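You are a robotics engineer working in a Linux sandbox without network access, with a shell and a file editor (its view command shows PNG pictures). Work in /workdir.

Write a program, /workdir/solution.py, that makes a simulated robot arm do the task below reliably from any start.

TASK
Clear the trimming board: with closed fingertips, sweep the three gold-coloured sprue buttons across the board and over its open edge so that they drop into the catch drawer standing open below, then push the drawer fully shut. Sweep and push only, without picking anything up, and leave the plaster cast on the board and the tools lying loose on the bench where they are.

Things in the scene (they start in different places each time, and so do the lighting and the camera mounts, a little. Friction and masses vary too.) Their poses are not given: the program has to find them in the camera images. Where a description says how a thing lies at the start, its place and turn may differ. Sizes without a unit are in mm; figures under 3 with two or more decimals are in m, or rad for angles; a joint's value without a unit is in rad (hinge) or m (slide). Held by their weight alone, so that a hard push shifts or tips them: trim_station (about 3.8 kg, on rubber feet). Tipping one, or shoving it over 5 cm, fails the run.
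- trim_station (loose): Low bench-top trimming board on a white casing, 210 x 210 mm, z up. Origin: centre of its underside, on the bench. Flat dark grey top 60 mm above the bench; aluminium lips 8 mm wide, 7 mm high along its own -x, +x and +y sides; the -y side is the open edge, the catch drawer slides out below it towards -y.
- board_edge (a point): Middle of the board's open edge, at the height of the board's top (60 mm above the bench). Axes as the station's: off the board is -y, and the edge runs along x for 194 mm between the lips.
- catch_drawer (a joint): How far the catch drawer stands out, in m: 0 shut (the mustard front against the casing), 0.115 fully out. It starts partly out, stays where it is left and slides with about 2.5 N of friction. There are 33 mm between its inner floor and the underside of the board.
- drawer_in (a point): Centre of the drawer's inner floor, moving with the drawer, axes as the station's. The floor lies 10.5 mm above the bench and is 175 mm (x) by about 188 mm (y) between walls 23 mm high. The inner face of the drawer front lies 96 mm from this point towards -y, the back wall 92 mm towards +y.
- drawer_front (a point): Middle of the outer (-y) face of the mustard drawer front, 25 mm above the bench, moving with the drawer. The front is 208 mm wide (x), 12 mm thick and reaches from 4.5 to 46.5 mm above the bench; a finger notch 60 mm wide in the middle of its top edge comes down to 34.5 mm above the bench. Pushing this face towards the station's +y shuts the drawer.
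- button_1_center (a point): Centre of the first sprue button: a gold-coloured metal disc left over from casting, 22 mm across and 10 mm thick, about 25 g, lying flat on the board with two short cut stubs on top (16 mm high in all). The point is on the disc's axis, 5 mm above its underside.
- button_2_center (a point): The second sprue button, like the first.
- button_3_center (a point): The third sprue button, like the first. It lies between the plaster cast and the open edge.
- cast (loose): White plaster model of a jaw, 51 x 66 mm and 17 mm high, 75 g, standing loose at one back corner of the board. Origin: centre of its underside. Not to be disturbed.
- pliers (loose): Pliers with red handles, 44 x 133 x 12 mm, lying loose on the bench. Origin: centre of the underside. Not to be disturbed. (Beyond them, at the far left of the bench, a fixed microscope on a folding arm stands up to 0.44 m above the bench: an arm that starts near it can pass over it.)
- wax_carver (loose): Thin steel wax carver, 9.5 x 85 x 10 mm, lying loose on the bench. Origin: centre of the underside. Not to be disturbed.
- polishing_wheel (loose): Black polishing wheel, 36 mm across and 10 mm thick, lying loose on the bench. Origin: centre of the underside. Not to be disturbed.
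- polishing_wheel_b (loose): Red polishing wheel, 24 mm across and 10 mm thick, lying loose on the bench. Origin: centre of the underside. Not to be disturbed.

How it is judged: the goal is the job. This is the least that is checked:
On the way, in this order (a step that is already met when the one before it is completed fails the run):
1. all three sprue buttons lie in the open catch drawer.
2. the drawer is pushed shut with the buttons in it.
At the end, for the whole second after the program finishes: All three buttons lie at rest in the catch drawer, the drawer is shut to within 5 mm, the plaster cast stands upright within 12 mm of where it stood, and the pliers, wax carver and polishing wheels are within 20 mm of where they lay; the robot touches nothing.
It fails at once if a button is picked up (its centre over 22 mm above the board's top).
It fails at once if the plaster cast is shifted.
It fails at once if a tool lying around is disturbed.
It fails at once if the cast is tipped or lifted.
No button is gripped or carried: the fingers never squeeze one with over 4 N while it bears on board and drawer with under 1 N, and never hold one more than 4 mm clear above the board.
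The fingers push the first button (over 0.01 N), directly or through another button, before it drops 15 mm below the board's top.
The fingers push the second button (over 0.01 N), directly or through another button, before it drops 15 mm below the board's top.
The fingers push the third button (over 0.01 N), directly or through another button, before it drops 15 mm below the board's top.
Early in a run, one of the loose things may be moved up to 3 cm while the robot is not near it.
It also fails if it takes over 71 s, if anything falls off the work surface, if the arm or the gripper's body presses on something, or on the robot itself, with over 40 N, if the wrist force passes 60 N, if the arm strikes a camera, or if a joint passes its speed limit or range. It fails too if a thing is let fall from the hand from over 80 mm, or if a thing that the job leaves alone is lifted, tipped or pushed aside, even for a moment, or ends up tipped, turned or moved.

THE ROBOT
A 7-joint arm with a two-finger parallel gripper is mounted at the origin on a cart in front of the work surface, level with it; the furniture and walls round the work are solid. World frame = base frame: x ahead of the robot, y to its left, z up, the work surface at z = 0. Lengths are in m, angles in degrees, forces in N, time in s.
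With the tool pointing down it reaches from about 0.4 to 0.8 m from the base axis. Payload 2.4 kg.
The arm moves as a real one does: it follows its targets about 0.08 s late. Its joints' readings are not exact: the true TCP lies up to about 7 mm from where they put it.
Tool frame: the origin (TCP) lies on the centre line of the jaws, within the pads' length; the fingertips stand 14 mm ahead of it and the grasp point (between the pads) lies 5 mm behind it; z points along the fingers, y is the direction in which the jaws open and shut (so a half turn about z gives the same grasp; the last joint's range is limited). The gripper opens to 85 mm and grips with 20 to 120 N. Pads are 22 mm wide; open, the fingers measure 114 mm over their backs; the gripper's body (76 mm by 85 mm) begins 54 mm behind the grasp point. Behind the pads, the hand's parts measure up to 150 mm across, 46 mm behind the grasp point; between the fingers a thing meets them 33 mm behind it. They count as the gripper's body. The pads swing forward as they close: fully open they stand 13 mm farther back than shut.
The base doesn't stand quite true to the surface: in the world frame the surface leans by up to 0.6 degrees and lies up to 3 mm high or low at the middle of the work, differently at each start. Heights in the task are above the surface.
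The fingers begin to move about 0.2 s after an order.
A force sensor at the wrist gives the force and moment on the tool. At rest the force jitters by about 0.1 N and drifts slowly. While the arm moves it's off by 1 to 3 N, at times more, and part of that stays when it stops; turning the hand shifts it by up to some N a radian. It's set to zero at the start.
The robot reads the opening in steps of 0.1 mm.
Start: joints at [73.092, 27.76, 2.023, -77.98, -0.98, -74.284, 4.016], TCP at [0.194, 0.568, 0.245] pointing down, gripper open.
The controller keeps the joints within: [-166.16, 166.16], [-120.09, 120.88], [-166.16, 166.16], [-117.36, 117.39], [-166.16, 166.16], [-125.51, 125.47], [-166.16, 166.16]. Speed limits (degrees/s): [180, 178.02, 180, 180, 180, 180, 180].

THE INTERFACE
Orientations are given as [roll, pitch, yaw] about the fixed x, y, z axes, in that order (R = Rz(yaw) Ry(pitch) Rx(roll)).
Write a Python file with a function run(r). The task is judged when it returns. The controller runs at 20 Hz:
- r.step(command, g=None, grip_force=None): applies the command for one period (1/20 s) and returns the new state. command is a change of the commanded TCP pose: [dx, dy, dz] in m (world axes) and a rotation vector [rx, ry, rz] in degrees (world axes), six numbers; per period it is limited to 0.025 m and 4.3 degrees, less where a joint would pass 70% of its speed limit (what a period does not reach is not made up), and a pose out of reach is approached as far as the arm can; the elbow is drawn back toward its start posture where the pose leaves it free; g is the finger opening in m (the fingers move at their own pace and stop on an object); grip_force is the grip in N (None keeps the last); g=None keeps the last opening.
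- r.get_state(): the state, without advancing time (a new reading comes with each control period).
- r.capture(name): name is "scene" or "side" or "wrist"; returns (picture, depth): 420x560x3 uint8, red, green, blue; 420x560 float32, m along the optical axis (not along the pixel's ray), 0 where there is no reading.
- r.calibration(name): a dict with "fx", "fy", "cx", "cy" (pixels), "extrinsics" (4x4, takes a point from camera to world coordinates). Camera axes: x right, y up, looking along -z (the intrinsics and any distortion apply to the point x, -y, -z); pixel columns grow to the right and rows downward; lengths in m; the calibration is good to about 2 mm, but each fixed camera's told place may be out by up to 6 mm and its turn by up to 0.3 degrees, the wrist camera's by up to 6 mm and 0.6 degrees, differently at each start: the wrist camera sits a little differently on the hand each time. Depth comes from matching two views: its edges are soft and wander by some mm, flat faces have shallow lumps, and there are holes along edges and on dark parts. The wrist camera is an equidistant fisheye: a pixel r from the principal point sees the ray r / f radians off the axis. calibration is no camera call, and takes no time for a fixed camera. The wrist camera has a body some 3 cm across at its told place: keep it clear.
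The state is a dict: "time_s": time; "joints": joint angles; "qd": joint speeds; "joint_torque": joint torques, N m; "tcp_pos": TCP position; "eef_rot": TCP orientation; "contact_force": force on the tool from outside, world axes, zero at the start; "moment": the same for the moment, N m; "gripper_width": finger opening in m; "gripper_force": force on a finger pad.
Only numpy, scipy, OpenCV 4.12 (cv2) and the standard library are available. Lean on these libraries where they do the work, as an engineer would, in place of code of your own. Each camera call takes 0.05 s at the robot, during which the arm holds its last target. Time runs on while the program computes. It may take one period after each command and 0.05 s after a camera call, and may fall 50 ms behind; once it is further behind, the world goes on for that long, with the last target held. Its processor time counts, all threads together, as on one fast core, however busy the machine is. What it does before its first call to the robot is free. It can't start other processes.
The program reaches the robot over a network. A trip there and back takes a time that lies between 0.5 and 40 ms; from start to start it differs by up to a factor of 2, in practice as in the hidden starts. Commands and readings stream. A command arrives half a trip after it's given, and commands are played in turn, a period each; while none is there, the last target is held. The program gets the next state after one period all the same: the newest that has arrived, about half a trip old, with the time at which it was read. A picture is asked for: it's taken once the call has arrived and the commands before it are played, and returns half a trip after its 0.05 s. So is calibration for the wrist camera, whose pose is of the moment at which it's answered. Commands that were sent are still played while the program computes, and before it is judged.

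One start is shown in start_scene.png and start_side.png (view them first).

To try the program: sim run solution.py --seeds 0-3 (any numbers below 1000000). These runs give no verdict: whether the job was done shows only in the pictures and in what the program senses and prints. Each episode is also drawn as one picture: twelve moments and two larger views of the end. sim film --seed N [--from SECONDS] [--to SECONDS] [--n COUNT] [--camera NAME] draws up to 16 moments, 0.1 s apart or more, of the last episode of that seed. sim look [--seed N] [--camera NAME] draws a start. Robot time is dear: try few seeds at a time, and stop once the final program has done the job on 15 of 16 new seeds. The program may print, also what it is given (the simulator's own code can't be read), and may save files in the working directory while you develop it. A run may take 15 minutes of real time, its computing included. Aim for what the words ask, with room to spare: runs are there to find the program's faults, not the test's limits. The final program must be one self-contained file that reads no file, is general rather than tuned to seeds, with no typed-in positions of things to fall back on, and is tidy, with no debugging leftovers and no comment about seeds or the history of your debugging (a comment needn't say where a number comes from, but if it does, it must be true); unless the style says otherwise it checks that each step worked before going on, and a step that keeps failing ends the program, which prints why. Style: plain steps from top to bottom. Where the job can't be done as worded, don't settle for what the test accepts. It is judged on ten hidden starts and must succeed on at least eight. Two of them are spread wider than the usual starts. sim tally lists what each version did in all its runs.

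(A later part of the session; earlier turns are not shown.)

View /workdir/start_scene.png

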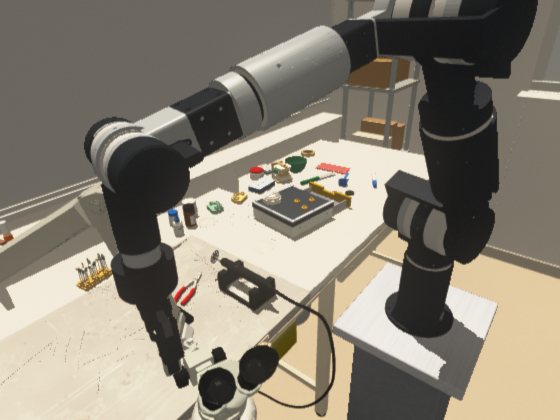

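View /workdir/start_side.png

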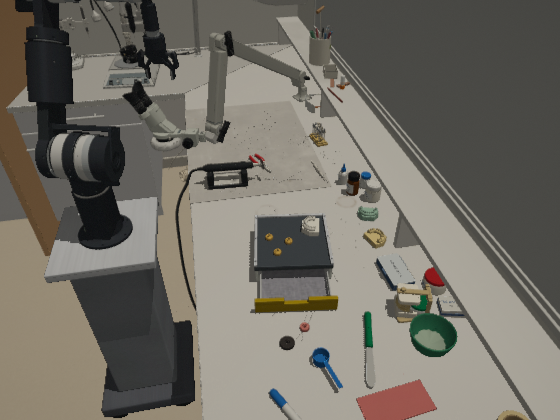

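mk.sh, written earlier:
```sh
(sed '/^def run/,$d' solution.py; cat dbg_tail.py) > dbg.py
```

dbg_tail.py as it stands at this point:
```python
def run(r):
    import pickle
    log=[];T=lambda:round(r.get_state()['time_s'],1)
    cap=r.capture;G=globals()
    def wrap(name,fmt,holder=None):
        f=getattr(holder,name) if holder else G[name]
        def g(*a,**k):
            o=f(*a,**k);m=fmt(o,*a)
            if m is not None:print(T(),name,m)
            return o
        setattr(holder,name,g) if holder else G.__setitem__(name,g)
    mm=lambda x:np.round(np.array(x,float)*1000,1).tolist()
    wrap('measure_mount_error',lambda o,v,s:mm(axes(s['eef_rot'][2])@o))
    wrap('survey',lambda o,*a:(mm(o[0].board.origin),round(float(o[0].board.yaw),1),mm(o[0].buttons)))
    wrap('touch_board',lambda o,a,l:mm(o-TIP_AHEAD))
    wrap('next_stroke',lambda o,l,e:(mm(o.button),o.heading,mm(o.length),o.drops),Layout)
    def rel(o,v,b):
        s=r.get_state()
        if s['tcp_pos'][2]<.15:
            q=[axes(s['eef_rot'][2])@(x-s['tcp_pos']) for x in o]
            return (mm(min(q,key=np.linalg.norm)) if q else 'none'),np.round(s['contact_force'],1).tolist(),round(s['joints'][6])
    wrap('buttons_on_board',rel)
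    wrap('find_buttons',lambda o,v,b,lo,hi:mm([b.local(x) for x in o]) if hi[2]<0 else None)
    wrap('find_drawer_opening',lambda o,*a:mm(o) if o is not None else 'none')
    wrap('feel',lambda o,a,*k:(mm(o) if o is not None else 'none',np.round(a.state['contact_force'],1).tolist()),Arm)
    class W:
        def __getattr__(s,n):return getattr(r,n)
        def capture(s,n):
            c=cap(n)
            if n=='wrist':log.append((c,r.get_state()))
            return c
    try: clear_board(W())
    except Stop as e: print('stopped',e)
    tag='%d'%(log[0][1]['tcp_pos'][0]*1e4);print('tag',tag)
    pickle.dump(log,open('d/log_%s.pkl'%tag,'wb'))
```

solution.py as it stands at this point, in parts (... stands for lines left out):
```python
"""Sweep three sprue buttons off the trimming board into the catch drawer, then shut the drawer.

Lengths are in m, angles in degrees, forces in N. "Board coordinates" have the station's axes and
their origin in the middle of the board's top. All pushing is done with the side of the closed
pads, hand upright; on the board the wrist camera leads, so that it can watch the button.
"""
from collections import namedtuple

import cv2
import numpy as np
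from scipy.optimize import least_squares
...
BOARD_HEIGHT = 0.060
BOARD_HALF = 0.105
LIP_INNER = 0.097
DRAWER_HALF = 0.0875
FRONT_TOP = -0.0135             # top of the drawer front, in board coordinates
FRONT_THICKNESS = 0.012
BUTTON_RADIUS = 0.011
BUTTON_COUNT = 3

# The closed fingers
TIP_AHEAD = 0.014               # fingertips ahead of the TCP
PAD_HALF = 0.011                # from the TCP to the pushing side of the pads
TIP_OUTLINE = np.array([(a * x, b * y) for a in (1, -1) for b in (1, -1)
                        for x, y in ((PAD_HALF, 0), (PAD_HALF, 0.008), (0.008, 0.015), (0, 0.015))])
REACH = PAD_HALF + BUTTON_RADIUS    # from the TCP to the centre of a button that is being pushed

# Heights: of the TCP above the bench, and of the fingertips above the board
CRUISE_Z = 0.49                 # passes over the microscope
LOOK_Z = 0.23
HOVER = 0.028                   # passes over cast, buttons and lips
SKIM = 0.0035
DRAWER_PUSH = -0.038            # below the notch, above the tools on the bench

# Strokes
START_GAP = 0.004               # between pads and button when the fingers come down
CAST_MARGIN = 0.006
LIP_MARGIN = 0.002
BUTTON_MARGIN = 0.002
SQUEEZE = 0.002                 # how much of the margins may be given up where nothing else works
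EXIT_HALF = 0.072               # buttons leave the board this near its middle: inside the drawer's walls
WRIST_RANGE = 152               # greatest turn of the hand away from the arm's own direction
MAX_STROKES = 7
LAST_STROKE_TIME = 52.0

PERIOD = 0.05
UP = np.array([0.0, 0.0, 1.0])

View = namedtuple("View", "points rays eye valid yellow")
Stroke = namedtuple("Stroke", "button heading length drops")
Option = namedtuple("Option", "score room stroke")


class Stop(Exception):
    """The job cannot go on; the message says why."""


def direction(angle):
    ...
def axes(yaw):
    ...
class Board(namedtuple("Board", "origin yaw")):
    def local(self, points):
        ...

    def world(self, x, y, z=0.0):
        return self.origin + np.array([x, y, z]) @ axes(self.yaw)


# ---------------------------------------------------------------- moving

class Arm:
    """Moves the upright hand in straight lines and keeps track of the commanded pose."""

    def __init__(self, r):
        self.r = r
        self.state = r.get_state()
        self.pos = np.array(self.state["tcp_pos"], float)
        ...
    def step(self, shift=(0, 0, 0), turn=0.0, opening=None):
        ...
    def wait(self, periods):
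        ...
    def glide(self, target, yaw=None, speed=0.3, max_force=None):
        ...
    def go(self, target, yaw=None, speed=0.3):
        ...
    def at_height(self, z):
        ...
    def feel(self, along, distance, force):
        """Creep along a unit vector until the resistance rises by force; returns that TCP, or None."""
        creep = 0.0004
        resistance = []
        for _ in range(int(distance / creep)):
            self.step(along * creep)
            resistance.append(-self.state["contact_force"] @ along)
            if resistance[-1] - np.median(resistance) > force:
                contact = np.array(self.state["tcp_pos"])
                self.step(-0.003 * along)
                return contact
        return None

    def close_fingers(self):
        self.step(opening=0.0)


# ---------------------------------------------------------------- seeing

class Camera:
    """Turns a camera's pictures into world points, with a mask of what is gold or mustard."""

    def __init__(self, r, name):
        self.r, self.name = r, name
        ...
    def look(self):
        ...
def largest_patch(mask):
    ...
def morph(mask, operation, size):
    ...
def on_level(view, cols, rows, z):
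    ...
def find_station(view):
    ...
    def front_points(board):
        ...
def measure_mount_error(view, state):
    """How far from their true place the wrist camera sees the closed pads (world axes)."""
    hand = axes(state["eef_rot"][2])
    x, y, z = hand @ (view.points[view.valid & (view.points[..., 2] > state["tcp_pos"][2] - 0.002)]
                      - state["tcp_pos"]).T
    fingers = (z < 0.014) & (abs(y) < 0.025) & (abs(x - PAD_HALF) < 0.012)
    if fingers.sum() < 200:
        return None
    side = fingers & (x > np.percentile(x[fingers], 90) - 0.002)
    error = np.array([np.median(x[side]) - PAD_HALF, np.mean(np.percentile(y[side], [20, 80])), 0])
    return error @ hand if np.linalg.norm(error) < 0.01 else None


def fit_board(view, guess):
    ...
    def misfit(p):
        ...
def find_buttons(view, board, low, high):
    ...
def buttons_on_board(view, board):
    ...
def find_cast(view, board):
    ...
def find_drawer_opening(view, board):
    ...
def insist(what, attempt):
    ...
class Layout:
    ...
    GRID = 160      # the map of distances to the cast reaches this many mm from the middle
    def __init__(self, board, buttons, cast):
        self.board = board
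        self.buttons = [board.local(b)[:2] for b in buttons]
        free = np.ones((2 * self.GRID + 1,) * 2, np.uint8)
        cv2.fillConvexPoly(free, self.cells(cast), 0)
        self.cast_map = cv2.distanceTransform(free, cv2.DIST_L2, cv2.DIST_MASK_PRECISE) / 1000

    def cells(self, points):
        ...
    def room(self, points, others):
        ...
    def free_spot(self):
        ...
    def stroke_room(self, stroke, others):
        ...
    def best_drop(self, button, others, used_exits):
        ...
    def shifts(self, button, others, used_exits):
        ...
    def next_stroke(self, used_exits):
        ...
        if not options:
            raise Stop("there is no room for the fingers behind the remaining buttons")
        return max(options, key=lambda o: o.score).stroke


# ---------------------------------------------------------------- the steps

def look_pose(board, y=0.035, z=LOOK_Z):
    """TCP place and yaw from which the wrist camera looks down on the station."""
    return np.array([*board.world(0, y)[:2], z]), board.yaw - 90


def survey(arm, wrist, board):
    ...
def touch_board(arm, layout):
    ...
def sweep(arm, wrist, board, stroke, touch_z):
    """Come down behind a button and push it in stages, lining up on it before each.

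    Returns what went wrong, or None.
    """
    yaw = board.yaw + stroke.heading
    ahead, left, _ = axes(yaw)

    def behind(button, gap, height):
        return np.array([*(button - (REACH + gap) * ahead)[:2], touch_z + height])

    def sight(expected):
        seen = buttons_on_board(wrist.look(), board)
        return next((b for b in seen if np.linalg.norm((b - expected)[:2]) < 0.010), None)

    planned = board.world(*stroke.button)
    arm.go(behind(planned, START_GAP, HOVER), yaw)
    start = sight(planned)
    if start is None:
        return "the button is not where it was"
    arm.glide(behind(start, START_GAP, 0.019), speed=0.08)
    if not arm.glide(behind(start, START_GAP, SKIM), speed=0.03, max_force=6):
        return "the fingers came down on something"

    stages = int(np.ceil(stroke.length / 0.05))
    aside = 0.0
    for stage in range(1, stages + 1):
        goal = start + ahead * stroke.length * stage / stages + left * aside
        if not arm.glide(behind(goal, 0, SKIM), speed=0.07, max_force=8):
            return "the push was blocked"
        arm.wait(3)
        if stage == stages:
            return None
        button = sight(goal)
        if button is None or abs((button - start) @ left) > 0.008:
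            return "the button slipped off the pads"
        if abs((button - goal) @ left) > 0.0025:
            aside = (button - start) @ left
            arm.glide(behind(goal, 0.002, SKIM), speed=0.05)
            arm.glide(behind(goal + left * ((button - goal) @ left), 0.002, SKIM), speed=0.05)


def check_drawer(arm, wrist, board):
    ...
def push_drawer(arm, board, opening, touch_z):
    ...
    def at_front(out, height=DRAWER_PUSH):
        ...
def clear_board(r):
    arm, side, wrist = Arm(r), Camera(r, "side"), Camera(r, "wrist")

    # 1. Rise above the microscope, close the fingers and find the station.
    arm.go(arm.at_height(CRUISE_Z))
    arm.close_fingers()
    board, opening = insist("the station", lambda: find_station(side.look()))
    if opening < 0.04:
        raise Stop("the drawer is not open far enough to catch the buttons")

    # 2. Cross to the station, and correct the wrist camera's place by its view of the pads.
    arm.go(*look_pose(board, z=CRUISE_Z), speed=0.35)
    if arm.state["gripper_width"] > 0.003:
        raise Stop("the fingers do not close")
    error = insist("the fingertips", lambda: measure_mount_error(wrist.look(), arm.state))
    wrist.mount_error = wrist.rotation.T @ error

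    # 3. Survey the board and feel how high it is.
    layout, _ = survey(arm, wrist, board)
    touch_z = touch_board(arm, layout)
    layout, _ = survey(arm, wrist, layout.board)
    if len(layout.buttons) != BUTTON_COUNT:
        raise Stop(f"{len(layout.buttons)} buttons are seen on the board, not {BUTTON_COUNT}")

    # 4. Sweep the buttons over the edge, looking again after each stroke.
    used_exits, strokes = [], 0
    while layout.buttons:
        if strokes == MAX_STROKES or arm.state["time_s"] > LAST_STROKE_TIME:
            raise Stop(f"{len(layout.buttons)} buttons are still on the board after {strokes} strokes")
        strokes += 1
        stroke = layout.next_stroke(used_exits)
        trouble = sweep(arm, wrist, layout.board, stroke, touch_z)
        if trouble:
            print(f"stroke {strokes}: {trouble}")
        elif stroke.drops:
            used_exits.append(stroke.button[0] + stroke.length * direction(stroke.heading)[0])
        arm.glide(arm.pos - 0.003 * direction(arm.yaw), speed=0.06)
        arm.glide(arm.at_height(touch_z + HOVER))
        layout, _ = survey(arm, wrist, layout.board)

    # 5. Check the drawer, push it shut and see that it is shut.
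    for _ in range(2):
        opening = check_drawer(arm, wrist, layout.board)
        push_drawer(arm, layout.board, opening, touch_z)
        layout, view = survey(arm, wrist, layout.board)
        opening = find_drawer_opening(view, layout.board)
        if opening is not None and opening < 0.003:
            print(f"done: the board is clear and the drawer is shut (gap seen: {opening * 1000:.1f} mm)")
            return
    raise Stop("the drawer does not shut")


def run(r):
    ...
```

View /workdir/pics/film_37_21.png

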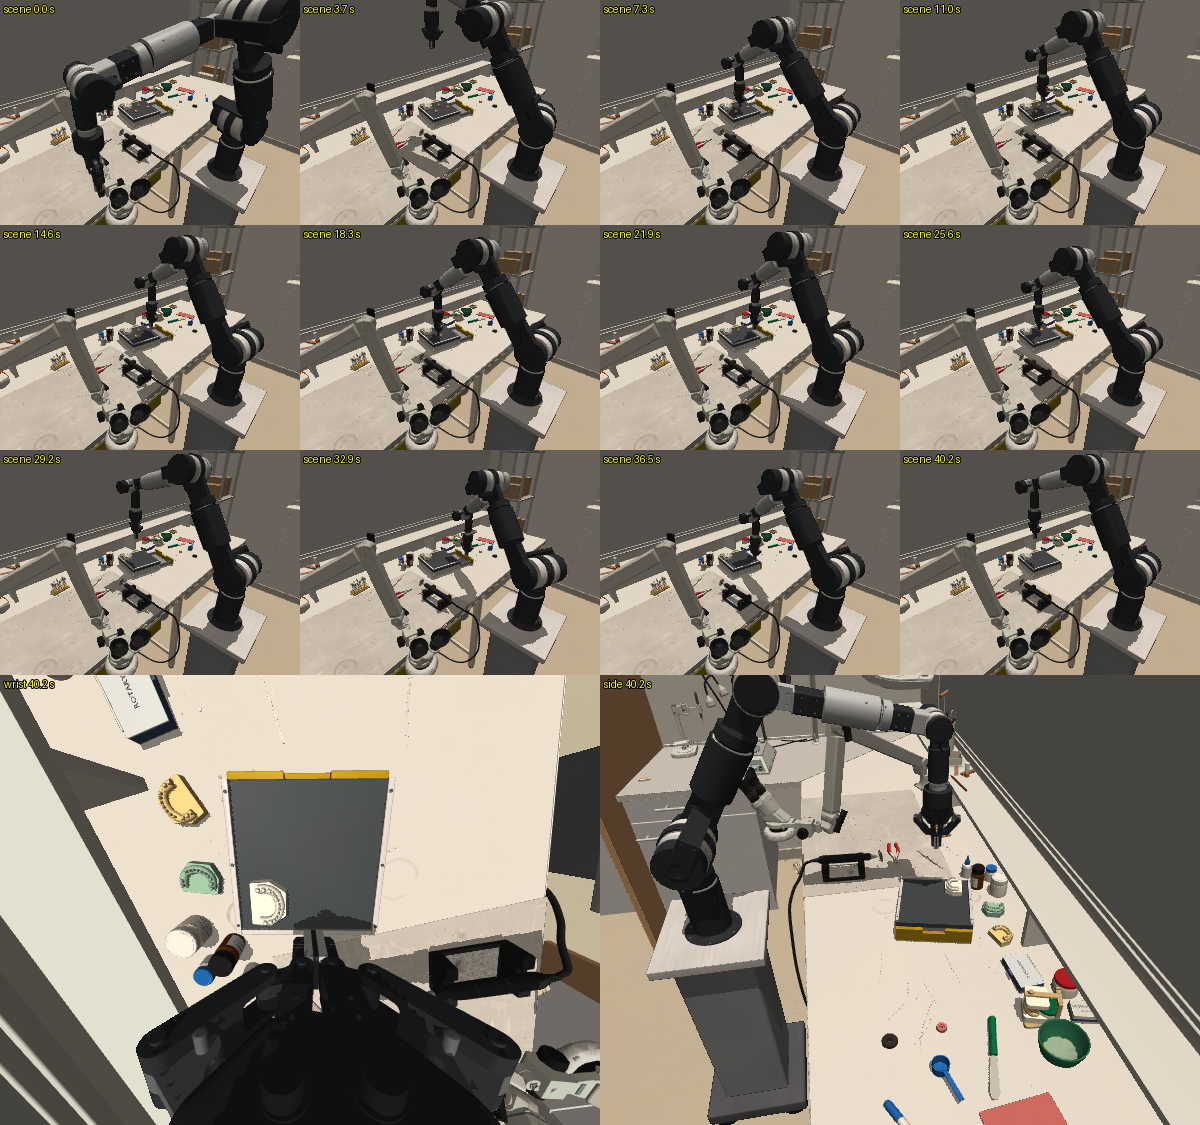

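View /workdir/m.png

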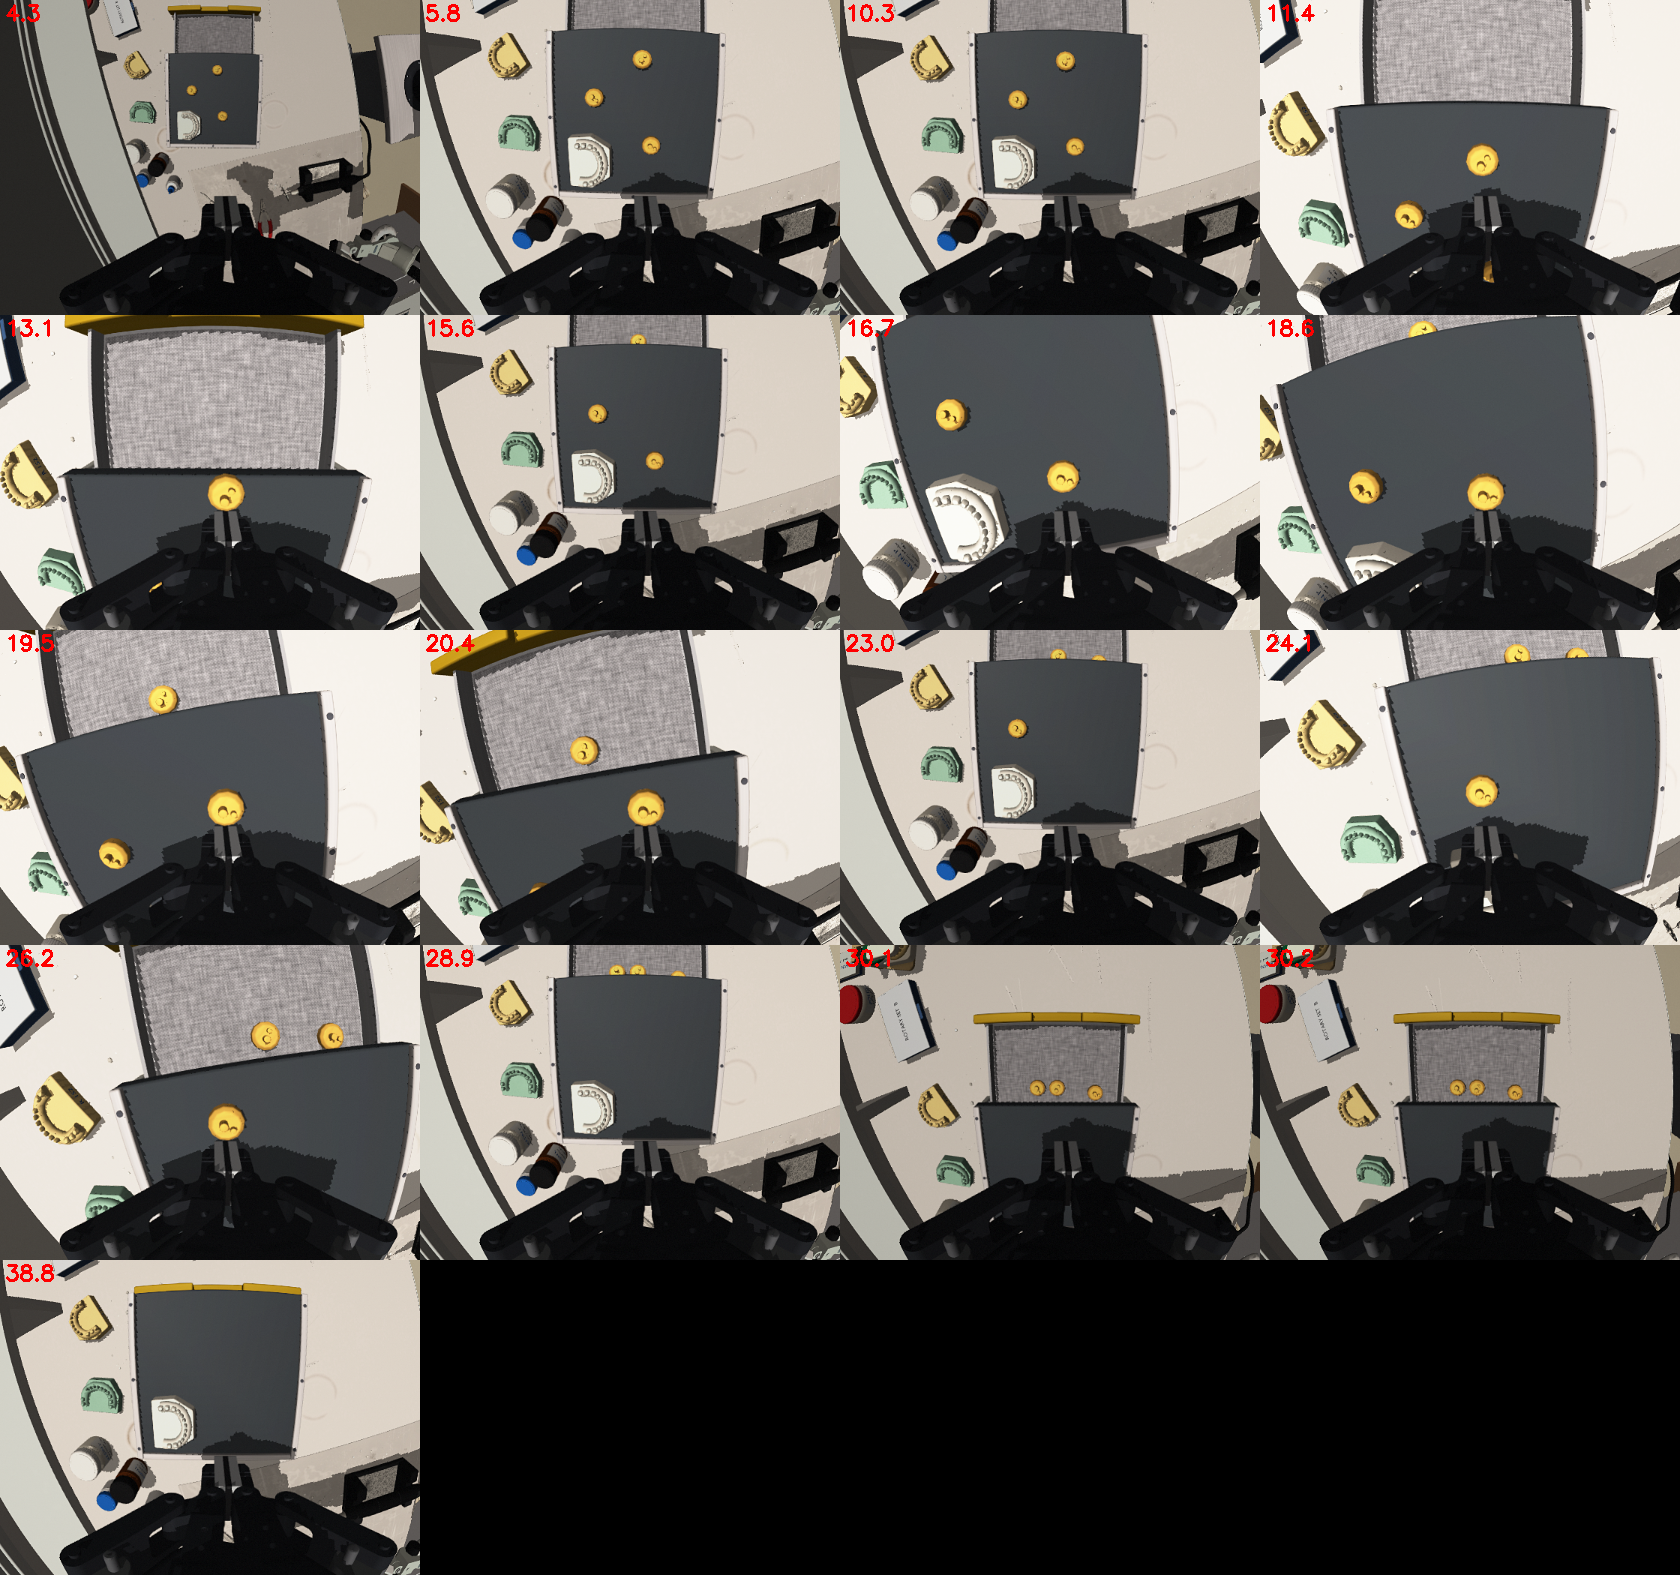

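```bash
cd /workdir; python3 - <<'E'
s=open('solution.py').read()
s=s.replace('''TIP_OUTLINE =''','''PAD_SEEN = 0.009                # where a true depth picture shows that side
TIP_OUTLINE =''')
s=s.replace("abs(x - PAD_HALF) < 0.012","abs(x - PAD_SEEN) < 0.012").replace("np.median(x[side]) - PAD_HALF","np.median(x[side]) - PAD_SEEN")
s=s.replace("START_GAP = 0.004","START_GAP = 0.003").replace("LAST_STROKE_TIME = 52.0","LAST_STROKE_TIME = 50.0")
s=s.replace("creep = 0.0004","creep = 0.0003").replace("force=2.0","force=3.0")
s=s.replace("""        self.board = board
        self.buttons""","""        self.board = board
        self.buttons""")
open('solution.py','w').write(s)
s=open('dbg_tail.py').read()
s=s.replace("    wrap('touch_board'","    wrap('find_cast',lambda o,*a:(mm(o.min(0)),mm(o.max(0))) if o is not None else 'none')\n    wrap('touch_board'")
open('dbg_tail.py','w').write(s)
E
sh mk.sh; for s in 16-17 27-28 39; do sim run dbg.py --seeds $s; done
```

```text
seed 16: ran (45.62 s, 0.21 s of it while the program computed)
  peaks (forces smoothed over 0.04 s; joint_speed as a share of its limit): {'wrist_N': 8.51, 'joint_speed': 0.37}
  printed:
    4.2 measure_mount_error [-2.2, -0.2, 0.0]
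    5.7 find_cast ([26.1, 14.9], [84.0, 84.9])
    5.7 survey ([579.4, -43.3, 65.7], -6.8, [[-11.3, -64.3], [57.1, -53.4], [-41.0, 59.3]])
    9.6 feel ([579.5, -43.3, 75.5], [-3.3, 2.5, 8.7])
    10.0 touch_board 61.5
    11.1 find_cast ([25.7, 14.8], [83.7, 83.4])
    11.1 survey ([579.2, -42.9, 65.7], -6.9, [[-11.0, -64.4], [57.3, -53.5], [-41.0, 59.2]])
    11.1 next_stroke ([-11.0, -64.4], -90, 53.6, True)
    12.2 buttons_on_board ([27.0, 1.4, -28.0], [-0.4, 1.6, 0.2], 91)
    13.9 buttons_on_board ([22.4, -0.1, -4.1], [-0.3, 1.7, 0.1], 88)
    16.4 find_cast ([26.0, 14.2], [83.9, 84.0])
    16.4 survey ([579.0, -43.0, 65.8], -7.0, [[57.4, -53.7], [-41.1, 58.9]])
    16.4 next_stroke ([57.4, -53.7], -95, 64.5, True)
    17.5 buttons_on_board ([26.3, 1.9, -28.0], [0.0, 1.6, 0.3], 99)
    19.3 buttons_on_board ([22.3, -1.3, -4.5], [-0.2, 1.8, -0.0], 96)
    21.9 find_cast ([26.5, 14.6], [83.3, 82.9])
    21.9 survey ([578.8, -43.5, 65.6], -7.0, [[-40.9, 59.2]])
    22.0 next_stroke ([-40.9, 59.2], -30, 12.0, False)
    23.4 buttons_on_board ([25.5, 0.5, -28.7], [-0.8, 0.8, 0.1], 49)
    26.8 find_cast ([26.0, 14.5], [83.1, 84.0])
    26.8 survey ([578.7, -42.9, 65.0], -6.8, [[-30.1, 53.2]])
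    26.8 next_stroke ([-30.1, 53.2], -95, 171.8, True)
    27.9 buttons_on_board ([26.7, 1.4, -28.4], [-0.0, 1.6, 0.1], 106)
    29.8 buttons_on_board ([21.8, 1.3, -4.7], [-0.3, 2.0, 0.1], 102)
    30.8 buttons_on_board ([22.0, 1.4, -4.5], [-0.4, 1.6, 0.1], 98)
    31.8 buttons_on_board ([22.3, 1.5, -4.3], [-0.3, 1.6, 0.2], 94)
    34.5 find_cast ([26.4, 14.4], [82.7, 83.5])
    34.5 survey ([579.0, -43.0, 65.7], -7.1, [])
    35.7 find_drawer_opening 100.3
    35.8 find_buttons [[-41.0, -126.6, -34.7], [57.7, -117.1, -36.1], [-12.2, -113.8, -39.7]]
    42.1 feel ([563.2, -171.7, 37.6], [-1.3, -5.9, -2.9])
    44.3 find_cast ([25.6, 14.7], [83.0, 84.2])
    44.3 survey ([578.9, -43.9, 65.7], -7.0, [])
    44.3 find_drawer_opening -0.8
    done: the board is clear and the drawer is shut (gap seen: -0.8 mm)
    tag 5878
seed 17: ran (41.24 s)
  peaks (forces smoothed over 0.04 s; joint_speed as a share of its limit): {'wrist_N': 10.39, 'joint_speed': 0.29}
  printed:
    4.4 measure_mount_error [4.2, 0.2, 0.0]
    5.9 find_cast ([29.3, 8.6], [84.7, 78.6])
    5.9 survey ([475.8, -188.7, 63.1], -6.4, [[48.3, -59.0], [-22.4, -26.2], [-60.0, 35.4]])
    9.8 feel ([472.6, -173.3, 73.6], [-2.1, 0.9, 10.1])
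    10.2 touch_board 59.6
    11.3 find_cast ([30.1, 9.1], [84.7, 78.0])
    11.3 survey ([475.3, -188.9, 62.9], -6.4, [[48.5, -58.8], [-22.3, -25.9], [-59.9, 35.5]])
    11.3 next_stroke ([48.5, -58.8], -90, 59.2, True)
    12.5 buttons_on_board ([26.4, 1.9, -29.7], [0.1, -0.8, 0.2], 74)
    14.3 buttons_on_board ([22.0, 1.3, -6.1], [0.3, -0.7, 0.1], 72)
    16.8 find_cast ([29.5, 8.9], [85.4, 78.5])
    16.8 survey ([474.9, -188.8, 62.5], -6.4, [[-22.2, -26.0], [-59.6, 35.5]])
    16.8 next_stroke ([-22.2, -26.0], -90, 92.0, True)
    18.0 buttons_on_board ([26.6, 2.0, -29.1], [0.1, -0.6, 0.1], 76)
    20.0 buttons_on_board ([22.0, 0.5, -6.0], [0.2, -0.8, -0.0], 70)
    22.8 find_cast ([30.2, 8.2], [84.4, 77.6])
    22.8 survey ([475.1, -188.7, 62.7], -6.4, [[-59.8, 35.3]])
    22.8 next_stroke ([-59.8, 35.3], -90, 153.3, True)
    23.9 buttons_on_board ([25.8, 1.0, -29.0], [0.1, -0.9, 0.2], 83)
    25.8 buttons_on_board ([22.3, -1.0, -5.2], [0.2, -0.8, -0.0], 76)
    26.7 buttons_on_board ([22.2, -0.9, -5.6], [0.3, -0.7, 0.3], 72)
    27.6 buttons_on_board ([22.0, -0.9, -6.0], [0.3, -0.7, 0.2], 67)
    30.3 find_cast ([29.9, 9.0], [84.8, 78.7])
    30.3 survey ([475.1, -188.9, 62.9], -6.4, [])
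    31.4 find_drawer_opening 89.6
    31.6 find_buttons [[54.5, -164.0, -41.7], [-18.7, -162.8, -41.6], [-57.5, -163.7, -41.5]]
    37.7 feel ([460.9, -317.0, 36.3], [1.1, -8.9, -0.7])
    39.9 find_cast ([30.5, 9.2], [84.8, 78.9])
    39.9 survey ([474.8, -190.1, 62.7], -6.5, [])
    39.9 find_drawer_opening -0.2
    done: the board is clear and the drawer is shut (gap seen: -0.2 mm)
    tag 4698
seed 16 drawn, picture: /workdir/pics/film_39_16.png
seed 17 drawn, picture: /workdir/pics/film_39_17.png
2 run
seed 27: ran (38.92 s, 0.05 s of it while the program computed)
  peaks (forces smoothed over 0.04 s; joint_speed as a share of its limit): {'wrist_N': 10.88, 'joint_speed': 0.29}
  printed:
    4.3 measure_mount_error [0.8, -4.8, 0.0]
    5.8 find_cast ([27.1, 18.0], [82.6, 88.6])
    5.8 survey ([535.6, -53.5, 59.9], -7.2, [[-0.3, -72.4], [65.0, -39.2], [-14.1, -23.2]])
    8.8 feel ([533.6, -32.7, 75.8], [-4.4, 1.4, 10.9])
    9.2 touch_board 61.8
    10.3 find_cast ([27.1, 17.7], [82.0, 88.6])
    10.3 survey ([535.6, -53.5, 59.9], -7.2, [[-0.2, -72.3], [65.1, -39.1], [-14.2, -23.1]])
    10.3 next_stroke ([65.1, -39.1], -100, 79.9, True)
    11.5 buttons_on_board ([26.7, 2.1, -34.4], [-1.5, 0.7, 0.0], 102)
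    13.4 buttons_on_board ([22.6, 0.2, -11.3], [-1.3, 0.7, 0.0], 98)
    16.1 find_cast ([27.3, 17.8], [82.5, 88.1])
    16.1 survey ([535.3, -54.5, 59.8], -7.3, [[-0.2, -72.6], [-14.1, -23.3]])
    16.1 next_stroke ([-0.2, -72.6], -120, 50.4, True)
    17.3 buttons_on_board ([24.5, 0.7, -35.2], [-1.3, 1.1, 0.3], 117)
    19.0 buttons_on_board ([22.3, 2.0, -11.5], [-1.3, 0.9, -0.0], 115)
    21.5 find_cast ([27.2, 18.5], [82.3, 88.4])
    21.5 survey ([534.9, -54.9, 59.7], -7.4, [[-14.2, -23.1]])
    21.5 next_stroke ([-14.2, -23.1], -75, 97.8, True)
    22.6 buttons_on_board ([24.5, 2.5, -34.6], [-1.6, 0.2, -0.1], 82)
    24.6 buttons_on_board ([22.5, 1.2, -11.0], [-1.4, 0.4, -0.1], 75)
    27.3 find_cast ([27.2, 18.2], [82.9, 88.9])
    27.3 survey ([535.4, -53.8, 59.8], -7.2, [])
    28.5 find_drawer_opening 107.9
    28.6 find_buttons [[-51.9, -178.4, -41.6], [23.5, -170.1, -41.5], [48.2, -116.7, -41.1]]
    35.3 feel ([519.4, -180.6, 38.1], [0.1, -7.4, -0.9])
    37.5 find_cast ([26.8, 18.5], [82.3, 89.5])
    37.5 survey ([535.3, -54.5, 59.9], -7.3, [])
    37.5 find_drawer_opening -0.5
    done: the board is clear and the drawer is shut (gap seen: -0.5 mm)
    tag 5417
seed 28: ran (46.24 s, 0.25 s of it while the program computed)
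  peaks (forces smoothed over 0.04 s; joint_speed as a share of its limit): {'wrist_N': 7.13, 'joint_speed': 0.37}
  printed:
    4.4 measure_mount_error [3.3, 1.1, 0.0]
    5.9 find_cast ([28.6, 16.3], [84.4, 83.9])
    5.9 survey ([605.6, -123.5, 60.6], -15.7, [[-47.6, -62.6], [-17.9, -7.2], [-22.5, 61.1]])
    9.1 feel ([625.9, -144.4, 76.3], [-2.1, 1.2, 7.0])
    9.5 touch_board 62.3
    10.6 find_cast ([28.7, 16.7], [84.5, 84.6])
    10.6 survey ([605.4, -123.3, 60.6], -15.8, [[-47.6, -62.6], [-17.7, -7.3], [-22.7, 60.8]])
    10.6 next_stroke ([-47.6, -62.6], -90, 55.4, True)
    11.8 buttons_on_board ([25.9, 0.8, -35.5], [-0.5, 0.4, -0.0], 94)
    13.5 buttons_on_board ([22.3, -0.0, -11.2], [-0.2, 0.4, 0.1], 91)
    16.0 find_cast ([28.5, 17.2], [84.2, 84.8])
    16.0 survey ([605.2, -123.8, 60.6], -15.9, [[-17.8, -7.2], [-22.8, 61.0]])
    16.0 next_stroke ([-17.8, -7.2], -85, 111.2, True)
    17.1 buttons_on_board ([24.8, 1.5, -34.7], [-0.4, 0.3, -0.0], 95)
    18.9 buttons_on_board ([22.4, -0.7, -11.3], [-0.3, 0.3, 0.0], 91)
    19.8 buttons_on_board ([22.2, -0.4, -11.4], [-0.4, 0.3, 0.1], 88)
    22.4 find_cast ([28.4, 17.3], [84.8, 85.8])
    22.4 survey ([605.2, -123.8, 60.7], -16.1, [[-22.9, 60.7]])
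    22.5 next_stroke ([-22.9, 60.7], -25, 24.0, False)
    23.9 buttons_on_board ([25.3, 2.8, -35.0], [-0.2, -0.5, 0.2], 46)
    27.5 find_cast ([28.7, 17.4], [84.6, 84.7])
    27.5 survey ([605.4, -123.2, 60.5], -15.9, [[-0.2, 50.4]])
    27.5 next_stroke ([-0.2, 50.4], -90, 168.4, True)
    28.6 buttons_on_board ([25.6, 1.0, -35.2], [-0.5, 0.1, 0.1], 103)
    30.5 buttons_on_board ([22.6, 1.4, -11.3], [-0.0, 0.3, 0.1], 100)
    31.5 buttons_on_board ([22.5, 2.1, -11.4], [-0.5, 0.3, 0.0], 96)
    32.5 buttons_on_board ([22.4, 2.2, -11.5], [-0.3, 0.1, 0.0], 93)
    35.2 find_cast ([28.2, 16.5], [83.8, 84.3])
    35.2 survey ([605.3, -123.8, 60.7], -16.0, [])
    36.3 find_drawer_opening 84.7
    36.4 find_buttons [[37.7, -175.3, -38.0], [-50.6, -172.0, -40.5], [-11.0, -163.1, -40.7]]
    42.7 feel ([570.5, -245.9, 39.3], [-2.9, -7.1, -0.6])
    44.9 find_cast ([28.2, 18.1], [83.9, 85.4])
    44.9 survey ([605.0, -124.4, 60.7], -15.8, [])
    44.9 find_drawer_opening -0.8
    done: the board is clear and the drawer is shut (gap seen: -0.8 mm)
    tag 6129
seed 27 drawn, picture: /workdir/pics/film_41_27.png
seed 28 drawn, picture: /workdir/pics/film_41_28.png
2 run
seed 39: ran (46.42 s, 0.38 s of it while the program computed)
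  peaks (forces smoothed over 0.04 s; joint_speed as a share of its limit): {'wrist_N': 10.71, 'joint_speed': 0.38}
  printed:
    4.4 measure_mount_error [2.9, -3.2, 0.0]
    5.9 find_cast ([30.2, 19.1], [88.3, 89.3])
    5.9 survey ([475.9, -180.6, 60.0], -7.9, [[-48.1, -29.2], [44.2, -19.6], [-27.3, 30.8]])
    9.4 feel ([475.4, -185.2, 73.3], [-2.6, 1.4, 10.7])
    9.8 touch_board 59.3
    10.8 find_cast ([30.7, 18.7], [88.1, 89.3])
    10.8 survey ([475.4, -180.3, 59.8], -7.8, [[-47.9, -29.2], [44.4, -20.1], [-27.2, 31.0]])
    10.9 next_stroke ([-47.9, -29.2], -90, 88.8, True)
    12.0 buttons_on_board ([27.4, 0.2, -32.3], [-0.2, -0.4, 0.0], 76)
    14.0 buttons_on_board ([22.2, 1.3, -9.1], [-0.2, -0.5, -0.0], 70)
    16.7 find_cast ([31.1, 19.0], [88.3, 89.2])
    16.7 survey ([475.3, -181.0, 59.9], -7.9, [[44.1, -19.7], [-27.2, 31.2]])
    16.7 next_stroke ([-27.2, 31.2], -80, 151.3, True)
    17.8 buttons_on_board ([26.7, -0.1, -31.8], [-0.1, -0.6, 0.2], 76)
    19.6 buttons_on_board ([22.3, -0.4, -8.3], [-0.2, -0.6, 0.2], 70)
    20.6 buttons_on_board ([22.3, -0.4, -8.7], [-0.2, -0.5, 0.1], 66)
    21.5 buttons_on_board ([22.0, -0.5, -9.0], [-0.4, -0.4, -0.0], 62)
    24.1 find_cast ([30.6, 19.0], [88.2, 87.5])
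    24.1 survey ([475.0, -180.8, 59.7], -7.9, [[44.3, -19.6]])
    24.3 next_stroke ([44.3, -19.6], -165, 12.0, False)
    25.8 buttons_on_board ([25.6, 1.6, -32.2], [-0.5, -0.1, 0.1], 150)
    29.4 find_cast ([31.1, 18.7], [89.0, 88.8])
    29.4 survey ([474.2, -180.7, 59.3], -7.9, [[32.8, -22.1]])
    29.4 next_stroke ([32.8, -22.1], -80, 97.2, True)
    30.6 buttons_on_board ([27.0, 1.9, -31.6], [-0.1, -0.8, 0.2], 74)
    32.6 buttons_on_board ([22.2, -0.9, -8.8], [-0.1, -0.6, -0.0], 67)
    35.4 find_cast ([31.2, 18.2], [87.9, 89.2])
    35.4 survey ([474.8, -180.9, 59.3], -7.9, [])
    36.6 find_drawer_opening 98.7
    36.7 find_buttons [[2.7, -166.4, -40.9], [-44.3, -162.4, -41.2], [44.1, -100.4, -39.5]]
    42.8 feel ([457.2, -309.3, 35.7], [1.7, -8.6, -0.5])
    45.0 find_cast ([30.5, 18.8], [87.4, 89.5])
    45.0 survey ([475.1, -182.0, 59.6], -8.0, [])
    45.0 find_drawer_opening -0.6
    done: the board is clear and the drawer is shut (gap seen: -0.6 mm)
    tag 4851
seed 39 drawn, picture: /workdir/pics/film_42_39.png
1 run
```

```bash
cd /workdir; cat > k.py <<'E'
import pickle,glob,numpy as np
from scipy.spatial.transform import Rotation as Ro
from scipy.optimize import least_squares
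S=[s for f in glob.glob('d/log_*') for _,s in pickle.load(open(f,'rb'))]+[d[2] for f in glob.glob('d/p1*') for d in pickle.load(open(f,'rb'))]
def fk(q,p):
    R=np.eye(3);x=np.zeros(3)
    for i,(ax,sg) in enumerate(zip('zyzyzyz',[1,1,1,-1,1,-1,1])):
        x=x+R@p[3*i:3*i+3];R=R@Ro.from_euler(ax,sg*q[i],degrees=True).as_matrix()
    return x+R@p[21:24]
f=least_squares(lambda p:np.r_[np.concatenate([fk(s['joints'],p)-s['tcp_pos'] for s in S[::3]]),1e-4*p],np.tile([0,0,.15],8));print(np.abs(f.fun).max(),f.x.reshape(-1,3).round(3))
for q2 in range(5,40,3):
    print(q2,fk([0,q2,0,-117.3,0,-(180-q2-117.3),0],f.x).round(3))
for s in sorted(S[:-12],key=lambda s:s['joints'][3])[:5]:print(s['joints'].round(),np.hypot(*s['tcp_pos'][:2]).round(3),s['tcp_pos'][2].round(3))
E
python3 k.py
```

```text
2.1993003266308998e-05 [[ 0.     0.     0.134]
 [ 0.     0.038  0.134]
 [ 0.     0.038  0.22 ]
 [-0.    -0.032  0.22 ]
 [ 0.    -0.032  0.203]
 [-0.    -0.023  0.203]
 [ 0.    -0.023  0.15 ]
 [-0.    -0.     0.15 ]]
5 [ 0.382 -0.034  0.188]
8 [ 0.393 -0.034  0.168]
11 [ 0.403 -0.034  0.147]
14 [ 0.412 -0.034  0.126]
17 [ 0.42  -0.034  0.104]
20 [ 0.426 -0.034  0.082]
23 [ 0.432 -0.034  0.059]
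26 [ 0.436 -0.034  0.037]
29 [ 0.439 -0.034  0.014]
32 [ 0.441 -0.034 -0.009]
35 [ 0.441 -0.034 -0.032]
38 [ 0.441 -0.034 -0.056]
[  -8.   20.   -4. -114.    2.  -47.   83.] 0.439 0.102
[ -12.   24.   -6. -113.    3.  -44.   76.] 0.449 0.078
[  -0.   21.   -4. -112.    2.  -47.   82.] 0.448 0.099
[  -5.   25.   -5. -111.    3.  -44.   75.] 0.46 0.075
[ -17.   25.   -6. -111.    4.  -44.   72.] 0.461 0.078
```

```bash
cd /workdir; python3 - <<'E'
s=open('solution.py').read()
a=s.index('class Arm:');b=s.index('# ---------------------------------------------------------------- seeing')
s=s[:a]+'''def hand_pose(pos, yaw):
    """TCP and orientation that put the fingertips where those of an upright hand at pos would be.

    Low down near the base the elbow cannot fold far enough for an upright hand, so there the hand
    leans outward about its fingertips, and rises by as much as their edge dips.
    """
    radius = np.hypot(*pos[:2])
    sine = np.clip((0.475 - 0.4 * pos[2] - radius) / WRIST_TO_TCP, 0, 0.35)
    lean = Rotation.from_rotvec(np.arcsin(sine) * np.array([-pos[1], pos[0], 0]) / radius)
    tcp = pos + TIP_AHEAD * (lean.apply(UP) - UP) + PAD_HALF * sine * UP
    return tcp, lean * Rotation.from_euler("xyz", [180, 0, yaw], degrees=True)


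class Arm:
    """Moves the hand in straight lines and keeps track of the commanded pose."""

    def __init__(self, r):
        self.r = r
        self.state = r.get_state()
        self.sent_tcp, self.sent_rotation = self.read_pose()
        self.pos, self.yaw = self.sent_tcp, float(self.state["eef_rot"][2])

    def read_pose(self):
        return np.array(self.state["tcp_pos"]), Rotation.from_euler("xyz", self.state["eef_rot"], degrees=True)

    def where(self):
        """The measured counterpart of pos."""
        return self.pos + self.state["tcp_pos"] - self.sent_tcp

    def step(self, shift=(0, 0, 0), turn=0.0, opening=None):
        self.pos, self.yaw = self.pos + shift, self.yaw + turn
        tcp, rotation = hand_pose(self.pos, self.yaw)
        spin = (rotation * self.sent_rotation.inv()).as_rotvec(degrees=True)
        spin /= max(1.0, np.linalg.norm(spin) / MAX_SPIN)
        self.state = self.r.step([*(tcp - self.sent_tcp), *spin], opening)
        self.sent_tcp, self.sent_rotation = tcp, Rotation.from_rotvec(spin, degrees=True) * self.sent_rotation

    def wait(self, periods):
        for _ in range(periods):
            self.step()

    def glide(self, target, yaw=None, speed=0.3, max_force=None):
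        """Go to target with soft ends. Returns False if it backed off from a force over max_force."""
        shift = target - self.pos
        turn = 0.0 if yaw is None else yaw - self.yaw
        cruise = int(np.ceil(max(np.linalg.norm(shift) / (speed * PERIOD), abs(turn) / MAX_SPIN, 1)))
        ramp = 7 if speed > 0.1 else 3
        rest_force = self.state["contact_force"]
        for share in np.convolve(np.ones(cruise) / cruise, np.ones(ramp) / ramp):
            self.step(shift * share, turn * share)
            if max_force and np.linalg.norm(self.state["contact_force"] - rest_force) > max_force:
                self.step(self.where() - self.pos - 0.002 * shift / np.linalg.norm(shift))
                return False
        return True

    def go(self, target, yaw=None, speed=0.3):
        """A move through free space, which ends at rest on the target."""
        for _ in range(3):
            self.glide(target, yaw, speed)
            self.wait(4)
            tcp, rotation = self.read_pose()
            askew = np.degrees((rotation * self.sent_rotation.inv()).magnitude())
            if np.linalg.norm(tcp - self.sent_tcp) < 0.004 and askew < 1.5:
                return
            self.pos, self.sent_tcp, self.sent_rotation = self.where(), tcp, rotation
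        raise Stop(f"the arm does not reach {np.round(target, 3)}")

    def at_height(self, z):
        return np.array([*self.pos[:2], z])

    def feel(self, along, distance, force):
        """Creep along a unit vector until the resistance rises by force; returns that place, or None."""
        creep = 0.0003
        resistance = []
        for _ in range(int(distance / creep)):
            self.step(along * creep)
            resistance.append(-self.state["contact_force"] @ along)
            if resistance[-1] - np.median(resistance) > force:
                contact = self.where()
                self.step(-0.003 * along)
                return contact
        return None


'''+s[b:]
s=s.replace("import least_squares\n","import least_squares\nfrom scipy.spatial.transform import Rotation\n")
s=s.replace("PERIOD = 0.05\n","""# The arm
PERIOD = 0.05
MAX_SPIN = 4.0                  # per period
WRIST_TO_TCP = 0.30
CRUISE_RADIUS = 0.55            # well within reach at CRUISE_Z

""")
s=s.replace("arm.close_fingers()","arm.step(opening=0.0)")
s=s.replace("""    arm.go(*look_pose(board, z=CRUISE_Z), speed=0.35)
""","""    bearing = np.degrees(np.arctan2(board.origin[1], board.origin[0]))
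    arm.go(CRUISE_RADIUS * direction(bearing) + CRUISE_Z * UP, board.yaw - 90, speed=0.35)
""")
s=s.replace("def look_pose(board, y=0.035, z=LOOK_Z):","def look_pose(board, y=0.035):").replace("board.world(0, y)[:2], z])","board.world(0, y)[:2], LOOK_Z])")
s=s.replace("pads, hand upright; on the board","pads, hand pointing down; on the board").replace('''wrist camera leads, so that it can watch the button.''','''wrist camera leads, so that it watches the button.''')
s=s.replace("""    yaw = board.yaw + stroke.heading""","""    yaw = board.yaw + stroke.heading""")
open('solution.py','w').write(s)
s=open('dbg_tail.py').read()
s=s.replace("round(s['joints'][6])","np.round(s['joints'][[3,6]]).tolist(),np.round(s['eef_rot'][:2]).tolist()")
open('dbg_tail.py','w').write(s)
E
sh mk.sh; sim run dbg.py --seeds 11;  sim run dbg.py --seeds 29
```

```text
seed 11: ran (40.85 s, 0.15 s of it while the program computed)
  peaks (forces smoothed over 0.04 s; joint_speed as a share of its limit): {'wrist_N': 8.21, 'joint_speed': 0.35}
  printed:
    4.5 measure_mount_error [-4.0, -2.7, 0.0]
    6.1 find_cast ([28.3, 19.4], [85.0, 89.8])
    6.1 survey ([432.6, -180.4, 55.4], -15.9, [[-53.0, -52.7], [45.8, -24.6], [-22.1, 52.1]])
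    9.1 feel ([432.6, -180.4, 70.4], [-0.9, 2.1, 8.8])
    9.5 touch_board 56.4
    10.6 find_cast ([28.0, 19.5], [86.2, 89.2])
    10.6 survey ([431.4, -180.3, 54.7], -15.9, [[-53.0, -52.5], [46.0, -24.5], [-21.8, 52.3]])
    10.7 next_stroke ([-53.0, -52.5], -90, 65.5, True)
    11.8 buttons_on_board ([25.6, 1.3, -34.3], [0.2, 0.8, 0.4], [-112.0, 77.0], [177.0, 1.0])
    13.6 buttons_on_board ([22.2, 0.3, -10.7], [0.0, 0.9, 0.1], [-112.0, 71.0], [177.0, 1.0])
    16.2 find_cast ([28.0, 19.9], [86.4, 89.6])
    16.2 survey ([432.0, -180.4, 55.1], -15.9, [[45.9, -24.7], [-22.0, 52.0]])
    16.2 next_stroke ([-22.0, 52.0], -90, 170.0, True)
    17.3 buttons_on_board ([24.9, 1.6, -34.1], [-0.1, 0.7, 0.2], [-112.0, 93.0], [180.0, -0.0])
    19.2 buttons_on_board ([22.4, 1.0, -10.0], [0.1, 0.8, 0.1], [-113.0, 87.0], [180.0, 0.0])
    20.2 buttons_on_board ([22.3, 0.8, -9.9], [0.2, 1.0, 0.1], [-112.0, 81.0], [-180.0, -0.0])
    21.2 buttons_on_board ([22.4, 0.9, -9.8], [0.2, 1.0, 0.2], [-111.0, 75.0], [180.0, -0.0])
    23.9 find_cast ([27.8, 19.8], [85.8, 89.6])
    23.9 survey ([431.9, -180.3, 55.0], -15.9, [[45.7, -24.8]])
    23.9 next_stroke ([45.7, -24.8], -95, 93.5, True)
    25.0 buttons_on_board ([25.9, 2.7, -33.6], [0.2, 1.0, 0.0], [-101.0, 90.0], [180.0, 0.0])
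    27.0 buttons_on_board ([22.5, 0.8, -9.7], [0.2, 0.9, 0.1], [-101.0, 85.0], [180.0, 0.0])
    29.8 find_cast ([28.1, 20.2], [85.4, 88.1])
    29.8 survey ([431.3, -181.2, 54.8], -16.0, [])
    31.0 find_drawer_opening 86.5
    31.1 find_buttons [[-59.6, -129.3, -35.2], [42.5, -115.9, -39.4], [-30.1, -110.1, -39.2]]
    37.2 feel ([396.2, -304.7, 32.5], [-0.8, -6.6, -4.2])
    39.5 find_cast ([27.8, 20.3], [86.3, 90.4])
    39.5 survey ([431.3, -181.4, 54.9], -16.0, [])
    39.5 find_drawer_opening -0.5
    done: the board is clear and the drawer is shut (gap seen: -0.5 mm)
    tag 5081
seed 11 drawn, picture: /workdir/pics/film_43_11.png
1 run
seed 29: ran (41.67 s, 0.1 s of it while the program computed)
  peaks (forces smoothed over 0.04 s; joint_speed as a share of its limit): {'wrist_N': 8.09, 'joint_speed': 0.29}
  printed:
    4.2 measure_mount_error [-2.2, -1.2, 0.0]
    5.8 find_cast ([27.1, 10.2], [84.7, 79.3])
    5.8 survey ([633.7, -86.4, 63.7], -8.4, [[-6.8, -49.8], [-54.3, 0.1], [-8.7, 26.9]])
    9.8 feel ([651.5, -103.9, 73.9], [-4.4, -0.6, 7.6])
    10.2 touch_board 59.9
    11.3 find_cast ([26.7, 11.2], [84.7, 82.0])
    11.3 survey ([633.4, -86.3, 63.5], -8.6, [[-6.7, -49.8], [-54.4, -0.2], [-8.8, 26.8]])
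    11.3 next_stroke ([-6.7, -49.8], -90, 68.2, True)
    12.4 buttons_on_board ([26.7, -0.2, -28.5], [-1.8, -1.7, 0.1], [-81.0, 92.0], [180.0, -0.0])
    14.2 buttons_on_board ([22.7, -0.9, -4.5], [-1.7, -1.7, -0.0], [-82.0, 89.0], [180.0, -0.0])
    16.8 find_cast ([26.3, 10.8], [84.6, 81.2])
    16.8 survey ([633.2, -86.8, 63.6], -8.7, [[-54.1, -0.2], [-8.7, 26.9]])
    16.8 next_stroke ([-54.1, -0.2], -90, 117.8, True)
    17.9 buttons_on_board ([25.1, -0.2, -29.6], [-1.8, -1.9, 0.1], [-90.0, 97.0], [180.0, -0.0])
    19.8 buttons_on_board ([22.6, 1.7, -4.8], [-1.7, -1.7, -0.1], [-91.0, 93.0], [180.0, -0.0])
    20.8 buttons_on_board ([22.5, 1.7, -4.8], [-1.7, -1.6, 0.1], [-91.0, 89.0], [-180.0, -0.0])
    23.4 find_cast ([26.3, 11.2], [84.4, 80.3])
    23.4 survey ([633.3, -86.7, 63.4], -8.7, [[-8.9, 26.9]])
    23.4 next_stroke ([-8.9, 26.9], -75, 149.6, True)
    24.5 buttons_on_board ([26.1, 0.7, -29.0], [-1.5, -2.2, 0.1], [-83.0, 86.0], [180.0, -0.0])
    26.5 buttons_on_board ([22.5, 0.0, -5.2], [-1.5, -1.9, -0.1], [-81.0, 81.0], [180.0, -0.0])
    27.6 buttons_on_board ([22.5, 0.1, -4.7], [-1.6, -1.8, 0.2], [-78.0, 77.0], [180.0, -0.0])
    30.5 find_cast ([27.2, 10.2], [85.0, 80.5])
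    30.5 survey ([633.0, -87.2, 63.5], -8.8, [])
    31.6 find_drawer_opening 85.8
    31.8 find_buttons [[22.9, -145.8, -35.4], [-20.7, -141.9, -32.0], [-52.5, -116.6, -39.1]]
    38.0 feel ([613.5, -213.7, 36.5], [-0.4, -9.9, -2.1])
    40.3 find_cast ([26.6, 11.2], [85.3, 81.7])
    40.3 survey ([633.2, -87.1, 63.6], -8.7, [])
    40.3 find_drawer_opening -0.7
    done: the board is clear and the drawer is shut (gap seen: -0.7 mm)
    tag 5453
seed 29 drawn, picture: /workdir/pics/film_44_29.png
1 run
```

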